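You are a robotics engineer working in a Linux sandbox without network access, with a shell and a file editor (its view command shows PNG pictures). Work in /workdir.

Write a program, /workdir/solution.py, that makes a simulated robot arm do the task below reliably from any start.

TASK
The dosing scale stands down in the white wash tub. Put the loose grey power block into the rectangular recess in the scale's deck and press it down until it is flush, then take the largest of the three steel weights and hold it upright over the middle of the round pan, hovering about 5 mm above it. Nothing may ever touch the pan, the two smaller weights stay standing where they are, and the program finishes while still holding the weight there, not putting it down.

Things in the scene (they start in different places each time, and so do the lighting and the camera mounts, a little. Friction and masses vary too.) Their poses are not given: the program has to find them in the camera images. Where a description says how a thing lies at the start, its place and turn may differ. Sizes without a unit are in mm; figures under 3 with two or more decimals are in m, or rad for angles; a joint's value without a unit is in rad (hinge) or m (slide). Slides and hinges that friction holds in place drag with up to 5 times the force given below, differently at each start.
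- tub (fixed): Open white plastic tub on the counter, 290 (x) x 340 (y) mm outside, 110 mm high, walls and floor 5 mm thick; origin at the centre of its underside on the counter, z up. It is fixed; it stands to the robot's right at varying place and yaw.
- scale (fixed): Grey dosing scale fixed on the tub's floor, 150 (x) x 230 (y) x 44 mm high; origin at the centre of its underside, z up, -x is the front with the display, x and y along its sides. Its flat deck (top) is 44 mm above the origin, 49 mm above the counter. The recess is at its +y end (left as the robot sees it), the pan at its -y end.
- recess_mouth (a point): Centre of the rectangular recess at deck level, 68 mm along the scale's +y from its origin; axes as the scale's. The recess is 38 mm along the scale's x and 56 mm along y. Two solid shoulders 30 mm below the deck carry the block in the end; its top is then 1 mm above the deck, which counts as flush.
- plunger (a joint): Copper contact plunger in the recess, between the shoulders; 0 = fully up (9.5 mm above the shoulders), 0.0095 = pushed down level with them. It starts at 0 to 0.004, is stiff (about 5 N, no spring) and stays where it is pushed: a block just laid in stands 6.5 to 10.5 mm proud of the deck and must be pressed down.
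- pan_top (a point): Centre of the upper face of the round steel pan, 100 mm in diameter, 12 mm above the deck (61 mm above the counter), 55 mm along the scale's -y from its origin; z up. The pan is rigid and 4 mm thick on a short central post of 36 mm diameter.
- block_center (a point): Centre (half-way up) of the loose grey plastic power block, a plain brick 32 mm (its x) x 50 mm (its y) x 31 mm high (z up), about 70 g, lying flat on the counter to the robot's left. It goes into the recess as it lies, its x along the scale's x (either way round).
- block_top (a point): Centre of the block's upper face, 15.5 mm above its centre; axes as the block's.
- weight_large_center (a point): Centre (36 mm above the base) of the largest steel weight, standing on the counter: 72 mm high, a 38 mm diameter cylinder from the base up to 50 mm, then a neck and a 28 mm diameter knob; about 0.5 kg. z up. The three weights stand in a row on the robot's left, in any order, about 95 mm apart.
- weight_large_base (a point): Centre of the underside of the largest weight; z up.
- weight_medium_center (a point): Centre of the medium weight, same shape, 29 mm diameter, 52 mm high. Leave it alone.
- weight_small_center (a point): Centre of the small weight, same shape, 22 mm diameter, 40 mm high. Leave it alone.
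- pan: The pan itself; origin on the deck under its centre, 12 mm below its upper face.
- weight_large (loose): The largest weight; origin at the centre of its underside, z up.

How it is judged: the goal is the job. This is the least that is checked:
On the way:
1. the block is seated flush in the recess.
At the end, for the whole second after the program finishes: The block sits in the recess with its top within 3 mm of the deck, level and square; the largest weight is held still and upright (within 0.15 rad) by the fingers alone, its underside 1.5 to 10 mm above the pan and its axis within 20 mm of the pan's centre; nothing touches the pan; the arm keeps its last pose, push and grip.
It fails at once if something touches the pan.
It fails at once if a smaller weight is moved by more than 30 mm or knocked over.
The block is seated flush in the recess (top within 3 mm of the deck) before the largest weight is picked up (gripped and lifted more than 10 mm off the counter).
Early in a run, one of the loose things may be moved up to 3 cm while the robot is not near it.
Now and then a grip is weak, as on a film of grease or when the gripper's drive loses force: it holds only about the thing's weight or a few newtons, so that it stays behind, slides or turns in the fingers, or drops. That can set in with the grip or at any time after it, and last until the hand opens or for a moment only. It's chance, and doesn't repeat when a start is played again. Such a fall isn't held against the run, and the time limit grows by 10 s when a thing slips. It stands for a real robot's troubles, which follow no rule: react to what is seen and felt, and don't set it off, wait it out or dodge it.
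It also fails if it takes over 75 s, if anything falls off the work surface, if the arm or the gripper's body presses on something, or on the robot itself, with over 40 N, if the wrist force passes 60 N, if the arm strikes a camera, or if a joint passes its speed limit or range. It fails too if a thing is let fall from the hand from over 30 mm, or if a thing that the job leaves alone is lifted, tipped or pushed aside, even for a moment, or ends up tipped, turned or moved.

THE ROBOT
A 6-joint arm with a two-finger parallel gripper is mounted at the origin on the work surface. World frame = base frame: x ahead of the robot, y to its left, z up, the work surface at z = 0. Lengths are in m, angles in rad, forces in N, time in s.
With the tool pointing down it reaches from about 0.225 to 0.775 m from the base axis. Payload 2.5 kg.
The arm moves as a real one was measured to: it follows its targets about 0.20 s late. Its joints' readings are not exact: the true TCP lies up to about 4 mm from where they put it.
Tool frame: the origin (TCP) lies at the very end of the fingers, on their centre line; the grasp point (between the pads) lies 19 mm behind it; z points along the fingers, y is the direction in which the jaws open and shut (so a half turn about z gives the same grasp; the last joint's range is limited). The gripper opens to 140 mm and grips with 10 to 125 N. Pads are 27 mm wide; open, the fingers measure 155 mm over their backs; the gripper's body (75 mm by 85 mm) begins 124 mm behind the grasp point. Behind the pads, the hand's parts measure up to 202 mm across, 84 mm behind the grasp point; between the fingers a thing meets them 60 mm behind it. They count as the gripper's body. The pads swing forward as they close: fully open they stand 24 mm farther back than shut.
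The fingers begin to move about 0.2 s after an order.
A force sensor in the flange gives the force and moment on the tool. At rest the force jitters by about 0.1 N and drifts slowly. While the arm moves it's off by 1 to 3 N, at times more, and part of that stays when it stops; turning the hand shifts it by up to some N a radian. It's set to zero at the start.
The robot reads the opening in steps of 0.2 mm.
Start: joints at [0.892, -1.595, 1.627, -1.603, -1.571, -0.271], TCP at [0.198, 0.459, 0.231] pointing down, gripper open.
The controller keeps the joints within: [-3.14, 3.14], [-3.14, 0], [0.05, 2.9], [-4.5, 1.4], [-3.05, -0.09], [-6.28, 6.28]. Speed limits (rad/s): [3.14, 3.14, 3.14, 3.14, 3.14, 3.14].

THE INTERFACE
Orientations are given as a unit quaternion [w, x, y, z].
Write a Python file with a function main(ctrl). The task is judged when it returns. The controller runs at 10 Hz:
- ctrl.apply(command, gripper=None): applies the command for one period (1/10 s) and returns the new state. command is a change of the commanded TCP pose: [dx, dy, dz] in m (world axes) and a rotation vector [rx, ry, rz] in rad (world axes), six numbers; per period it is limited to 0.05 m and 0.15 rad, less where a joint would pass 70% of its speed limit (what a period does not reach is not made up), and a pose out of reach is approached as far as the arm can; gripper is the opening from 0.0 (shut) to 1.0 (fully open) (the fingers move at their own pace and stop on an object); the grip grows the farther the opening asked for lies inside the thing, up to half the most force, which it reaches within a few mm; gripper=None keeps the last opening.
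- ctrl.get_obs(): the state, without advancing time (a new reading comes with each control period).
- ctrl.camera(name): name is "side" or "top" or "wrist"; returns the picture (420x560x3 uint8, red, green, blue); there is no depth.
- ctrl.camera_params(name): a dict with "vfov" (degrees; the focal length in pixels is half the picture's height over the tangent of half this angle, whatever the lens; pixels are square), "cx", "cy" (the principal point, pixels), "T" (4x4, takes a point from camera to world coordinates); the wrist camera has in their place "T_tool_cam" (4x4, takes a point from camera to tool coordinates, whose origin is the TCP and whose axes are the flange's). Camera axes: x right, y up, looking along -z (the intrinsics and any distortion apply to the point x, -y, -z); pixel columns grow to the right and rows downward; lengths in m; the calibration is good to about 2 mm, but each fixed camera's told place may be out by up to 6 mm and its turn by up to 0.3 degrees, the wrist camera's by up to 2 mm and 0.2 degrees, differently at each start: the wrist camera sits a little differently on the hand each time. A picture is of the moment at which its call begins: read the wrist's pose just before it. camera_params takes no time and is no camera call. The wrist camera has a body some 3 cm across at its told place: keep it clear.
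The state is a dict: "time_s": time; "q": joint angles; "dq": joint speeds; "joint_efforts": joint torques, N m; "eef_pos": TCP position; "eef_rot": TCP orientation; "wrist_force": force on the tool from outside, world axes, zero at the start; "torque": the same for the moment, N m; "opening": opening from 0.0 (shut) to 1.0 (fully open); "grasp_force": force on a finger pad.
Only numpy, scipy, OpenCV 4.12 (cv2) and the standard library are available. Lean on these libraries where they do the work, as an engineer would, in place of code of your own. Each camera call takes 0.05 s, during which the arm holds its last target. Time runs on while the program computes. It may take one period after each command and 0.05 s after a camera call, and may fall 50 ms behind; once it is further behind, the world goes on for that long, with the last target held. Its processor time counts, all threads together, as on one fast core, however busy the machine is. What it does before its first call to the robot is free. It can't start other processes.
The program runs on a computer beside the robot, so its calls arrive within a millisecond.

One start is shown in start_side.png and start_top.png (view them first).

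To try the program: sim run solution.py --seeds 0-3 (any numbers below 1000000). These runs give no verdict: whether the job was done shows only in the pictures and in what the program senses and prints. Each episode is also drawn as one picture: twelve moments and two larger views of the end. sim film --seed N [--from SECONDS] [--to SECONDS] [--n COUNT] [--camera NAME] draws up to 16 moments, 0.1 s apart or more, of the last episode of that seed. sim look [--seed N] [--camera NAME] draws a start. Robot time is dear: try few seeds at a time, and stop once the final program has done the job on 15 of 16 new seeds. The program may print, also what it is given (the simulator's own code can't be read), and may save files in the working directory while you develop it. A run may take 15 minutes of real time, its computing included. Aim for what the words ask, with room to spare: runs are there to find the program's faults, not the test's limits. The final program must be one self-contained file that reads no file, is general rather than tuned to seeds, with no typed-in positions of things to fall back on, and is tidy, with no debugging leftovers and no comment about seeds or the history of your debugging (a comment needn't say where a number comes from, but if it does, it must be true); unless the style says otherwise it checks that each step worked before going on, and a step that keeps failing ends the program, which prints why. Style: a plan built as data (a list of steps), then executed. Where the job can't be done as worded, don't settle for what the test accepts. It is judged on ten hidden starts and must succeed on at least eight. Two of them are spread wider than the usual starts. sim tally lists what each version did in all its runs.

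View /workdir/start_side.png

View /workdir/start_top.png

```bash
cd /workdir; ls -la; sim --help; sim run --help; sim look --help; sim film --help; nproc; python3 -c "import cv2,scipy,numpy;print(cv2.__version__,scipy.__version__,numpy.__version__)"
```

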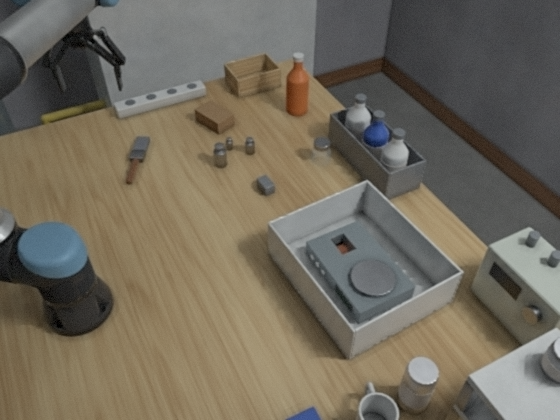

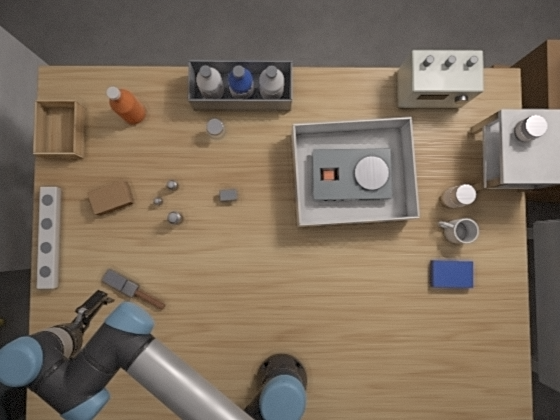

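```text
total 636
drwxr-xr-x  3 agent agent   4096 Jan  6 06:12 .
drwxr-xr-x 23 root  root    4096 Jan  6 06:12 ..
drwxr-xr-x  2 agent agent   4096 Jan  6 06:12 pics
-rw-r--r--  1 agent agent 321603 Jan  1  1970 start_side.png
-rw-r--r--  1 agent agent 314486 Jan  1  1970 start_top.png
usage: sim [-h] {run,look,film,tally} ...

positional arguments:
  {run,look,film,tally}

options:
  -h, --help            show this help message and exit
usage: sim run [-h] [--seeds SEEDS] [--film] program

positional arguments:
  program

options:
  -h, --help     show this help message and exit
  --seeds SEEDS
  --film
usage: sim look [-h] [--seed SEED] [--camera CAMERA]

options:
  -h, --help       show this help message and exit
  --seed SEED
  --camera CAMERA
usage: sim film [-h] [--seed SEED] [--from START] [--to STOP] [--n N]
                [--camera CAMERA]

options:
  -h, --help       show this help message and exit
  --seed SEED
  --from START
  --to STOP
  --n N
  --camera CAMERA
4
4.12.0 1.16.1 2.3.5
```

```bash
cd /workdir; for s in 0 1 2 3 4 5 6 7; do sim look --seed $s --camera top; done; sim look --seed 0 --camera wrist; sim look --seed 0; ls pics; sim tally
```

```text
picture: /workdir/pics/look_1.png
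picture: /workdir/pics/look_2.png
picture: /workdir/pics/look_3.png
picture: /workdir/pics/look_4.png
picture: /workdir/pics/look_5.png
picture: /workdir/pics/look_6.png
picture: /workdir/pics/look_7.png
picture: /workdir/pics/look_8.png
picture: /workdir/pics/look_9.png
picture: /workdir/pics/look_10.png
look_1.png
look_10.png
look_2.png
look_3.png
look_4.png
look_5.png
look_6.png
look_7.png
look_8.png
look_9.png
no runs yet
```

```bash
cd /workdir; mkdir -p dev; cat > dev/mont.py <<'E'
import sys,cv2,numpy as np
out=sys.argv[1];cols=int(sys.argv[2]);ims=[cv2.imread(f) for f in sys.argv[3:]]
h,w=ims[0].shape[:2]
ims=[cv2.resize(i,(w,h)) for i in ims]
while len(ims)%cols: ims.append(np.zeros_like(ims[0]))
cv2.imwrite(out,np.vstack([np.hstack(ims[i:i+cols]) for i in range(0,len(ims),cols)]))
E
python3 dev/mont.py dev/m.png 3 pics/look_{1..9}.png; python3 -c "import cv2;print(cv2.imread('pics/look_1.png').shape,cv2.imread('pics/look_10.png').shape)"
```

View /workdir/dev/m.png

```text
(420, 560, 3) (420, 560, 3)
```

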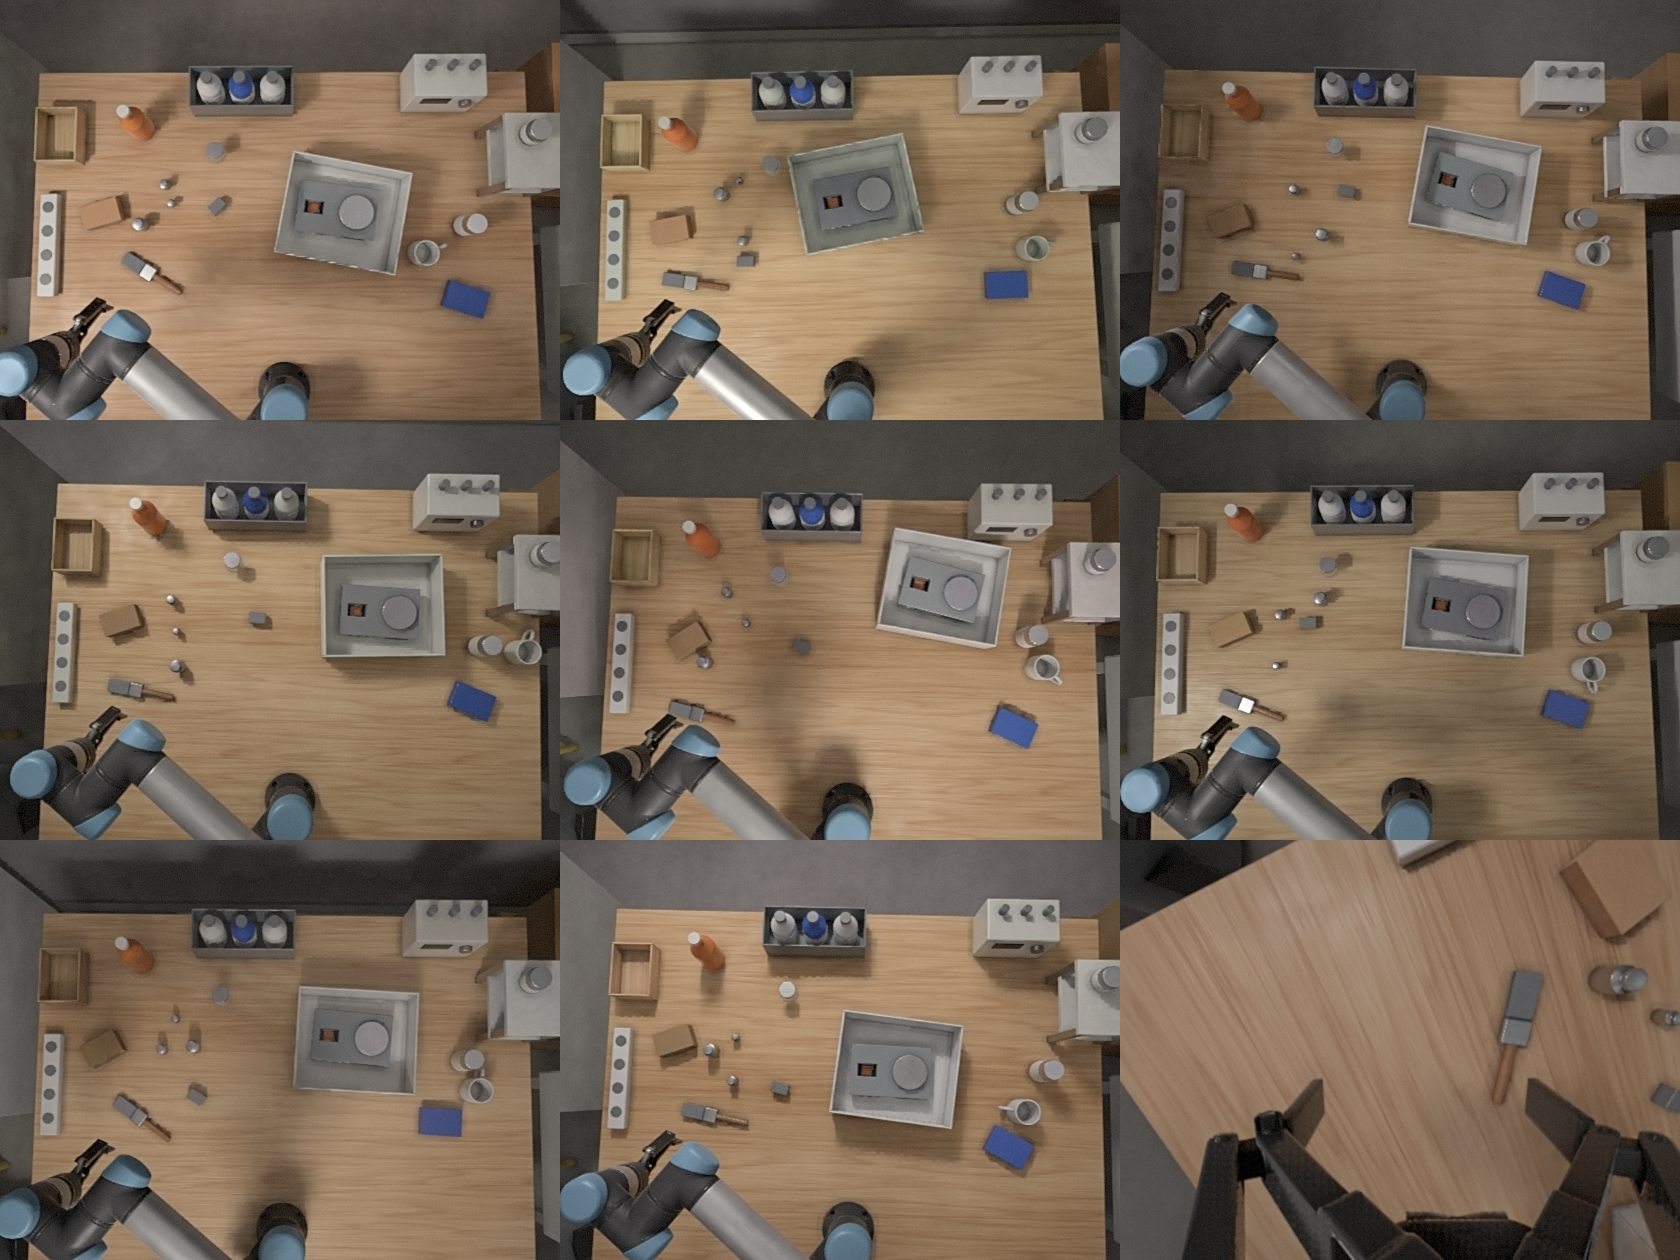

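```bash
cd /workdir; mkdir -p data; cat > dev/probe.py <<'E'
import numpy as np, cv2, pickle, time, os
from scipy.spatial.transform import Rotation as Ro
def main(ctrl):
    o=ctrl.get_obs(); print(o)
    P={n:ctrl.camera_params(n) for n in ('side','top','wrist')}
    print(P)
    rec=[];log=[]
    def shot(n):
        o=ctrl.get_obs(); rec.append((n,o,ctrl.camera(n)))
    for n in P: shot(n)
    q=o['eef_rot']; R=Ro.from_quat([q[1],q[2],q[3],q[0]]); print(R.as_matrix())
    st=dict(p=np.array(o['eef_pos']),R=R)
    def go(p,R,T,g=None):
        p0,R0=st['p'].copy(),st['R']; rv=(R*R0.inv()).as_rotvec(); n=int(T*10); s0=0
        for i in range(1,n+1):
            u=i/n; s=u*u*(3-2*u)
            o=ctrl.apply(np.r_[(np.array(p)-p0)*(s-s0),rv*(s-s0)],g); s0=s; log.append(o)
        st['p']=np.array(p);st['R']=R
        for i in range(6): log.append(ctrl.apply(np.zeros(6),g))
        print(np.round(log[-1]['eef_pos'],4),np.round(log[-1]['q'],2),np.round(log[-1]['wrist_force'],2))
    def down(y): return Ro.from_euler('z',y)*Ro.from_matrix(np.array([[0,1,0],[1,0,0],[0,0,-1.]]))
    y0=(R*down(0).inv()).as_rotvec()[2]; print('yaw',y0)
    y=round(y0/(np.pi/2))*np.pi/2
    go([0.42,0.24,0.23],down(y),1.5); shot('wrist')
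    go([0.42,0.20,0.12],down(y),1.0); shot('wrist')
    go([0.42,0.20,0.12],down(y),1.0,0.45); shot('wrist');print(log[-1]['opening'])
    go([0.42,0.20,0.12],down(y),1.0,0.0); shot('wrist');shot('side');shot('top')
    go([0.42,0.1,0.23],down(y),1.0,1.0); shot('wrist')
    go([0.47,-0.17,0.23],down(y),1.5); shot('wrist');shot('top');shot('side')
    go([0.47,-0.17,0.15],down(y),1.0); shot('wrist')
    pickle.dump((P,rec,log),open('/workdir/data/probe_%d.pkl'%len(os.listdir('/workdir/data')),'wb'))
E
sim run dev/probe.py --seeds 0
```

```text
seed 0: ran (14.2 s)
  peaks (forces smoothed over 0.04 s; joint_speed as a share of its limit): {'wrist_N': 0.85, 'joint_speed': 0.33}
  printed:
    {'time_s': 0.0, 'q': array([ 0.891672, -1.594512,  1.627248, -1.603488, -1.5708  , -0.271368]), 'dq': array([ 5.39075021e-04, -1.47506388e-04, -6.99118009e-04, -2.21739947e-05,
           -6.40900271e-04,  1.41332692e-04]), 'joint_efforts': array([ 3.54669596e-03, -2.27695655e+01, -2.36959328e+01, -2.63031377e+00,
           -8.02995156e-03,  1.64625468e-03]), 'eef_pos': array([0.1982918 , 0.45898536, 0.23117984]), 'eef_rot': array([ 8.51331706e-06,  8.35628687e-01,  5.49294726e-01, -2.05453822e-05]), 'wrist_force': array([0., 0., 0.]), 'torque': array([-4.91877605e-05, -6.92087504e-04,  4.18650929e-04]), 'grasp_force': 0.0, 'opening': 1.0006857142857142}
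    {'side': {'vfov': 42.7802379131478, 'cx': 278.3214965955197, 'cy': 208.4961905042257, 'T': array([[ 0.90288945,  0.29703882, -0.31073877,  0.09476155],
           [-0.42983803,  0.63303593, -0.64382046, -0.84924212],
           [ 0.00546913,  0.71486604,  0.69924004,  1.00603454],
           [ 0.        ,  0.        ,  0.        ,  1.        ]])}, 'top': {'vfov': 47.76756675418572, 'cx': 277.90875261186443, 'cy': 212.34408942698346, 'T': array([[-0.00735049,  0.99656317, -0.0825095 ,  0.40020959],
           [-0.99997192, -0.0072052 ,  0.00205841,  0.01927261],
           [ 0.00145684,  0.08252231,  0.99658815,  1.42404606],
           [ 0.        ,  0.        ,  0.        ,  1.        ]])}, 'wrist': {'vfov': 69.08809128837669, 'cx': 280.3682288130727, 'cy': 211.03923290714516, 'T_tool_cam': array([[-1.17640978e-04,  9.71165774e-01,  2.38405173e-01,
             7.91923396e-02],
           [ 9.99999903e-01,  1.28754269e-05,  4.41000469e-04,
            -1.59644164e-02],
           [ 4.25214993e-04,  2.38405201e-01, -9.71165681e-01,
            -2.23720653e-01],
           [ 0.00000000e+00,  0.00000000e+00,  0.00000000e+00,
             1.00000000e+00]])}}
    [[ 3.96550606e-01  9.18012863e-01 -2.49839811e-05]
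     [ 9.18012862e-01 -3.96550607e-01 -3.67988841e-05]
     [-4.36892618e-05 -8.34299621e-06 -9.99999999e-01]]
    yaw -0.4077563266458883
    [0.42   0.2401 0.23  ] [ 0.24 -1.63  1.67 -1.6  -1.57 -1.33] [-4.03  0.55 -0.44]
    [0.42   0.2    0.1201] [ 0.15 -1.63  1.95 -1.89 -1.57 -1.42] [-3.81 -0.14 -0.15]
    [0.42 0.2  0.12] [ 0.15 -1.63  1.95 -1.89 -1.57 -1.42] [-3.8  -0.02  0.3 ]
    0.45059285714285713
    [0.42 0.2  0.12] [ 0.15 -1.63  1.95 -1.89 -1.57 -1.42] [-3.8   0.27 -0.11]
    [0.42 0.1  0.23] [-0.08 -1.76  1.78 -1.59 -1.57 -1.65] [-3.98  0.3  -0.15]
    [ 0.47   -0.1699  0.23  ] [-0.62 -1.59  1.63 -1.61 -1.57 -2.19] [-3.81  0.1   0.06]
    [ 0.47   -0.17    0.1501] [-0.62 -1.57  1.81 -1.81 -1.57 -2.19] [-3.67  0.12  0.27]
seed 0 drawn, picture: /workdir/pics/film_1_0.png
1 run
```

```bash
cd /workdir; python3 -c "
import pickle,cv2,numpy as np
P,rec,log=pickle.load(open('data/probe_0.pkl','rb'))
for i,(n,o,im) in enumerate(rec): cv2.imwrite('dev/r%02d.png'%i,im[...,::-1])
for o in log[:45]: print(round(o['time_s'],2),np.round(o['eef_pos'],4),np.round(o['wrist_force'],2),round(o['opening'],3))
for o in log[45:85]: print(round(o['time_s'],2),round(o['opening'],3),o['grasp_force'])
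"; python3 dev/mont.py dev/m.png 3 dev/r{03,04,05,06,07,09,10,13,12}.png
```

View /workdir/dev/m.png

```text
0.25 [0.1985 0.4589 0.2312] [-0.3   0.01 -0.02] 1.001
0.35 [0.2    0.4573 0.2312] [-0.68  1.1   0.33] 1.001
0.45 [0.2048 0.4527 0.2312] [-0.77  0.75  0.25] 1.001
0.55 [0.2136 0.4442 0.2311] [-1.21  0.94 -0.73] 1.001
0.65 [0.2263 0.4319 0.2311] [-1.43  1.54  0.19] 1.001
0.75 [0.2424 0.4164 0.231 ] [-2.29  0.23  0.58] 1.001
0.85 [0.2609 0.3985 0.2309] [-1.29 -0.15  0.12] 1.001
0.95 [0.2813 0.3786 0.2308] [-2.2  -0.18 -0.47] 1.001
1.05 [0.3027 0.3577 0.2308] [-2.07  0.46 -0.03] 1.001
1.15 [0.3243 0.3365 0.2306] [-1.8   0.32 -0.13] 1.001
1.25 [0.3453 0.3157 0.2305] [-2.75  0.13  0.01] 1.001
1.35 [0.3649 0.2961 0.2303] [-2.94  0.45 -0.99] 1.001
1.45 [0.3825 0.2785 0.2302] [-2.97 -0.81 -0.13] 1.001
1.55 [0.3972 0.2636 0.2302] [-3.04  0.09 -0.03] 1.001
1.65 [0.4081 0.2524 0.23  ] [-2.74  0.22  0.23] 1.001
1.75 [0.4148 0.2454 0.23  ] [-2.9   0.07 -0.57] 1.001
1.85 [0.418  0.2421 0.23  ] [-3.26  0.14 -0.24] 1.001
1.95 [0.4193 0.2408 0.23  ] [-3.31  0.29 -0.12] 1.001
2.05 [0.4197 0.2403 0.23  ] [-3.68  0.19 -0.39] 1.001
2.15 [0.4199 0.2401 0.23  ] [-3.86  0.48 -0.55] 1.001
2.25 [0.42   0.2401 0.23  ] [-4.03  0.55 -0.44] 1.001
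2.4 [0.42   0.24   0.2299] [-3.94  0.69 -0.16] 1.001
2.5 [0.4201 0.2394 0.2281] [-4.02  0.27  0.3 ] 1.001
2.6 [0.4202 0.2376 0.2233] [-3.87  0.12  0.7 ] 1.001
2.7 [0.4203 0.2344 0.2144] [-3.82  0.66  0.14] 1.001
2.8 [0.4204 0.23   0.2023] [-3.25  0.1  -0.  ] 1.001
2.9 [0.4204 0.2248 0.1878] [-3.3  -0.24  0.53] 1.001
3.0 [0.4205 0.2191 0.1723] [-4.03 -0.94  0.28] 1.001
3.1 [0.4205 0.2136 0.157 ] [-3.34  0.63  0.23] 1.001
3.2 [0.4203 0.2085 0.1432] [-4.07 -0.4  -0.24] 1.001
3.3 [0.4202 0.2045 0.1323] [-3.77 -0.27 -0.76] 1.001
3.4 [0.42   0.202  0.1254] [-4.06 -0.23 -0.17] 1.001
3.5 [0.42   0.2008 0.1222] [-3.73  0.39 -0.04] 1.001
3.6 [0.42   0.2003 0.1208] [-4.12  0.22 -0.18] 1.001
3.7 [0.42   0.2001 0.1203] [-3.91  0.17 -0.02] 1.001
3.8 [0.42   0.2001 0.1201] [-3.85  0.11 -0.09] 1.001
3.9 [0.42   0.2    0.1201] [-3.81 -0.14 -0.15] 1.001
4.05 [0.42 0.2  0.12] [-3.88  0.04 -0.16] 1.001
4.15 [0.42 0.2  0.12] [-4.15  0.39  0.12] 1.001
4.25 [0.42 0.2  0.12] [-3.74  0.24 -0.25] 0.84
4.35 [0.42 0.2  0.12] [-3.77  0.02 -0.03] 0.662
4.45 [0.42 0.2  0.12] [-3.83  0.23 -0.1 ] 0.483
4.55 [0.42 0.2  0.12] [-3.79  0.24  0.2 ] 0.451
4.65 [0.42 0.2  0.12] [-3.71  0.33  0.02] 0.451
4.75 [0.42 0.2  0.12] [-3.78 -0.04  0.29] 0.451
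4.85 0.451 0.0
4.95 0.451 0.0
5.05 0.451 0.0
5.15 0.451 0.0
5.25 0.451 0.0
5.35 0.451 0.0
5.45 0.451 0.0
5.55 0.451 0.0
5.7 0.451 0.0
5.8 0.451 0.0
5.9 0.29 0.0
6.0 0.112 0.0
6.1 0.0 0.0
6.2 0.0 0.0
6.3 0.0 0.0
6.4 0.0 0.0
6.5 0.0 0.0
6.6 0.0 0.0
6.7 0.0 0.0
6.8 0.0 0.0
6.9 0.0 0.0
7.0 0.0 0.0
7.1 0.0 0.0
7.2 0.0 0.0
7.45 0.0 0.0
7.55 0.0 0.0
7.65 0.159 0.0
7.75 0.338 0.0
7.85 0.517 0.0
7.95 0.695 0.0
8.05 0.874 0.0
8.15 0.999 0.0
8.25 0.999 0.0
8.35 0.999 0.0
8.45 0.999 0.0
8.55 0.999 0.0
8.65 0.999 0.0
8.75 0.999 0.0
8.85 0.999 0.0
8.95 0.999 0.0
```

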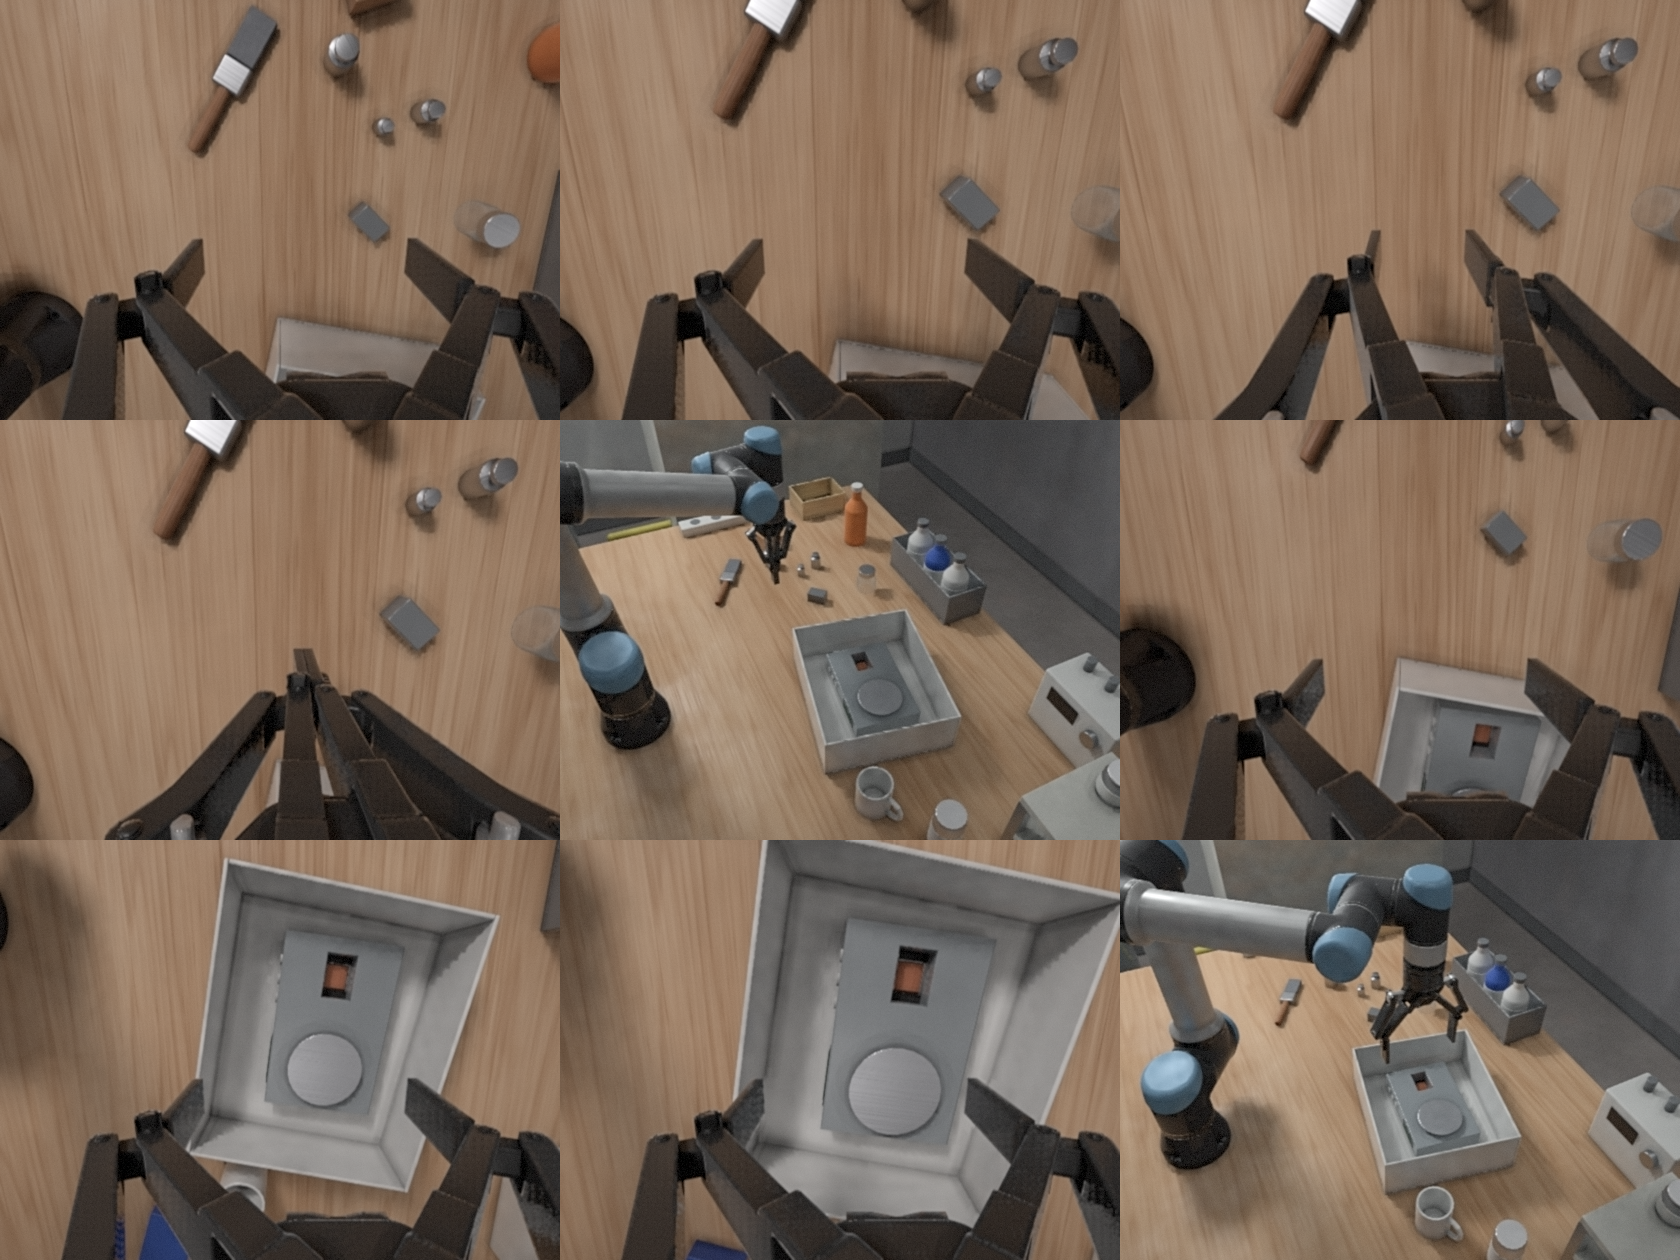

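```bash
cd /workdir; python3 -c "
import cv2,numpy as np
def c(f,x,y,w=140,h=105): return cv2.resize(cv2.imread(f)[y:y+h,x:x+w],(560,420),interpolation=cv2.INTER_CUBIC)
a=[c('dev/r03.png',310,0,186,140),c('dev/r04.png',390,10),c('dev/r04.png',340,150),c('dev/r13.png',285,90),c('dev/r13.png',250,190,186,140),c('dev/r01.png',70,130,186,140)]
def ch(i):
    f=i.astype(float)+1; return cv2.cvtColor(np.clip(((f[...,2]-f[...,0])/(f[...,2]+f[...,0])+.1)*500,0,255).astype('uint8'),cv2.COLOR_GRAY2BGR)
cv2.imwrite('dev/m.png',np.vstack([np.hstack(a[:3]),np.hstack(a[3:]),np.hstack([ch(a[0]),ch(a[2]),ch(a[5])])]))
"
```

View /workdir/dev/m.png

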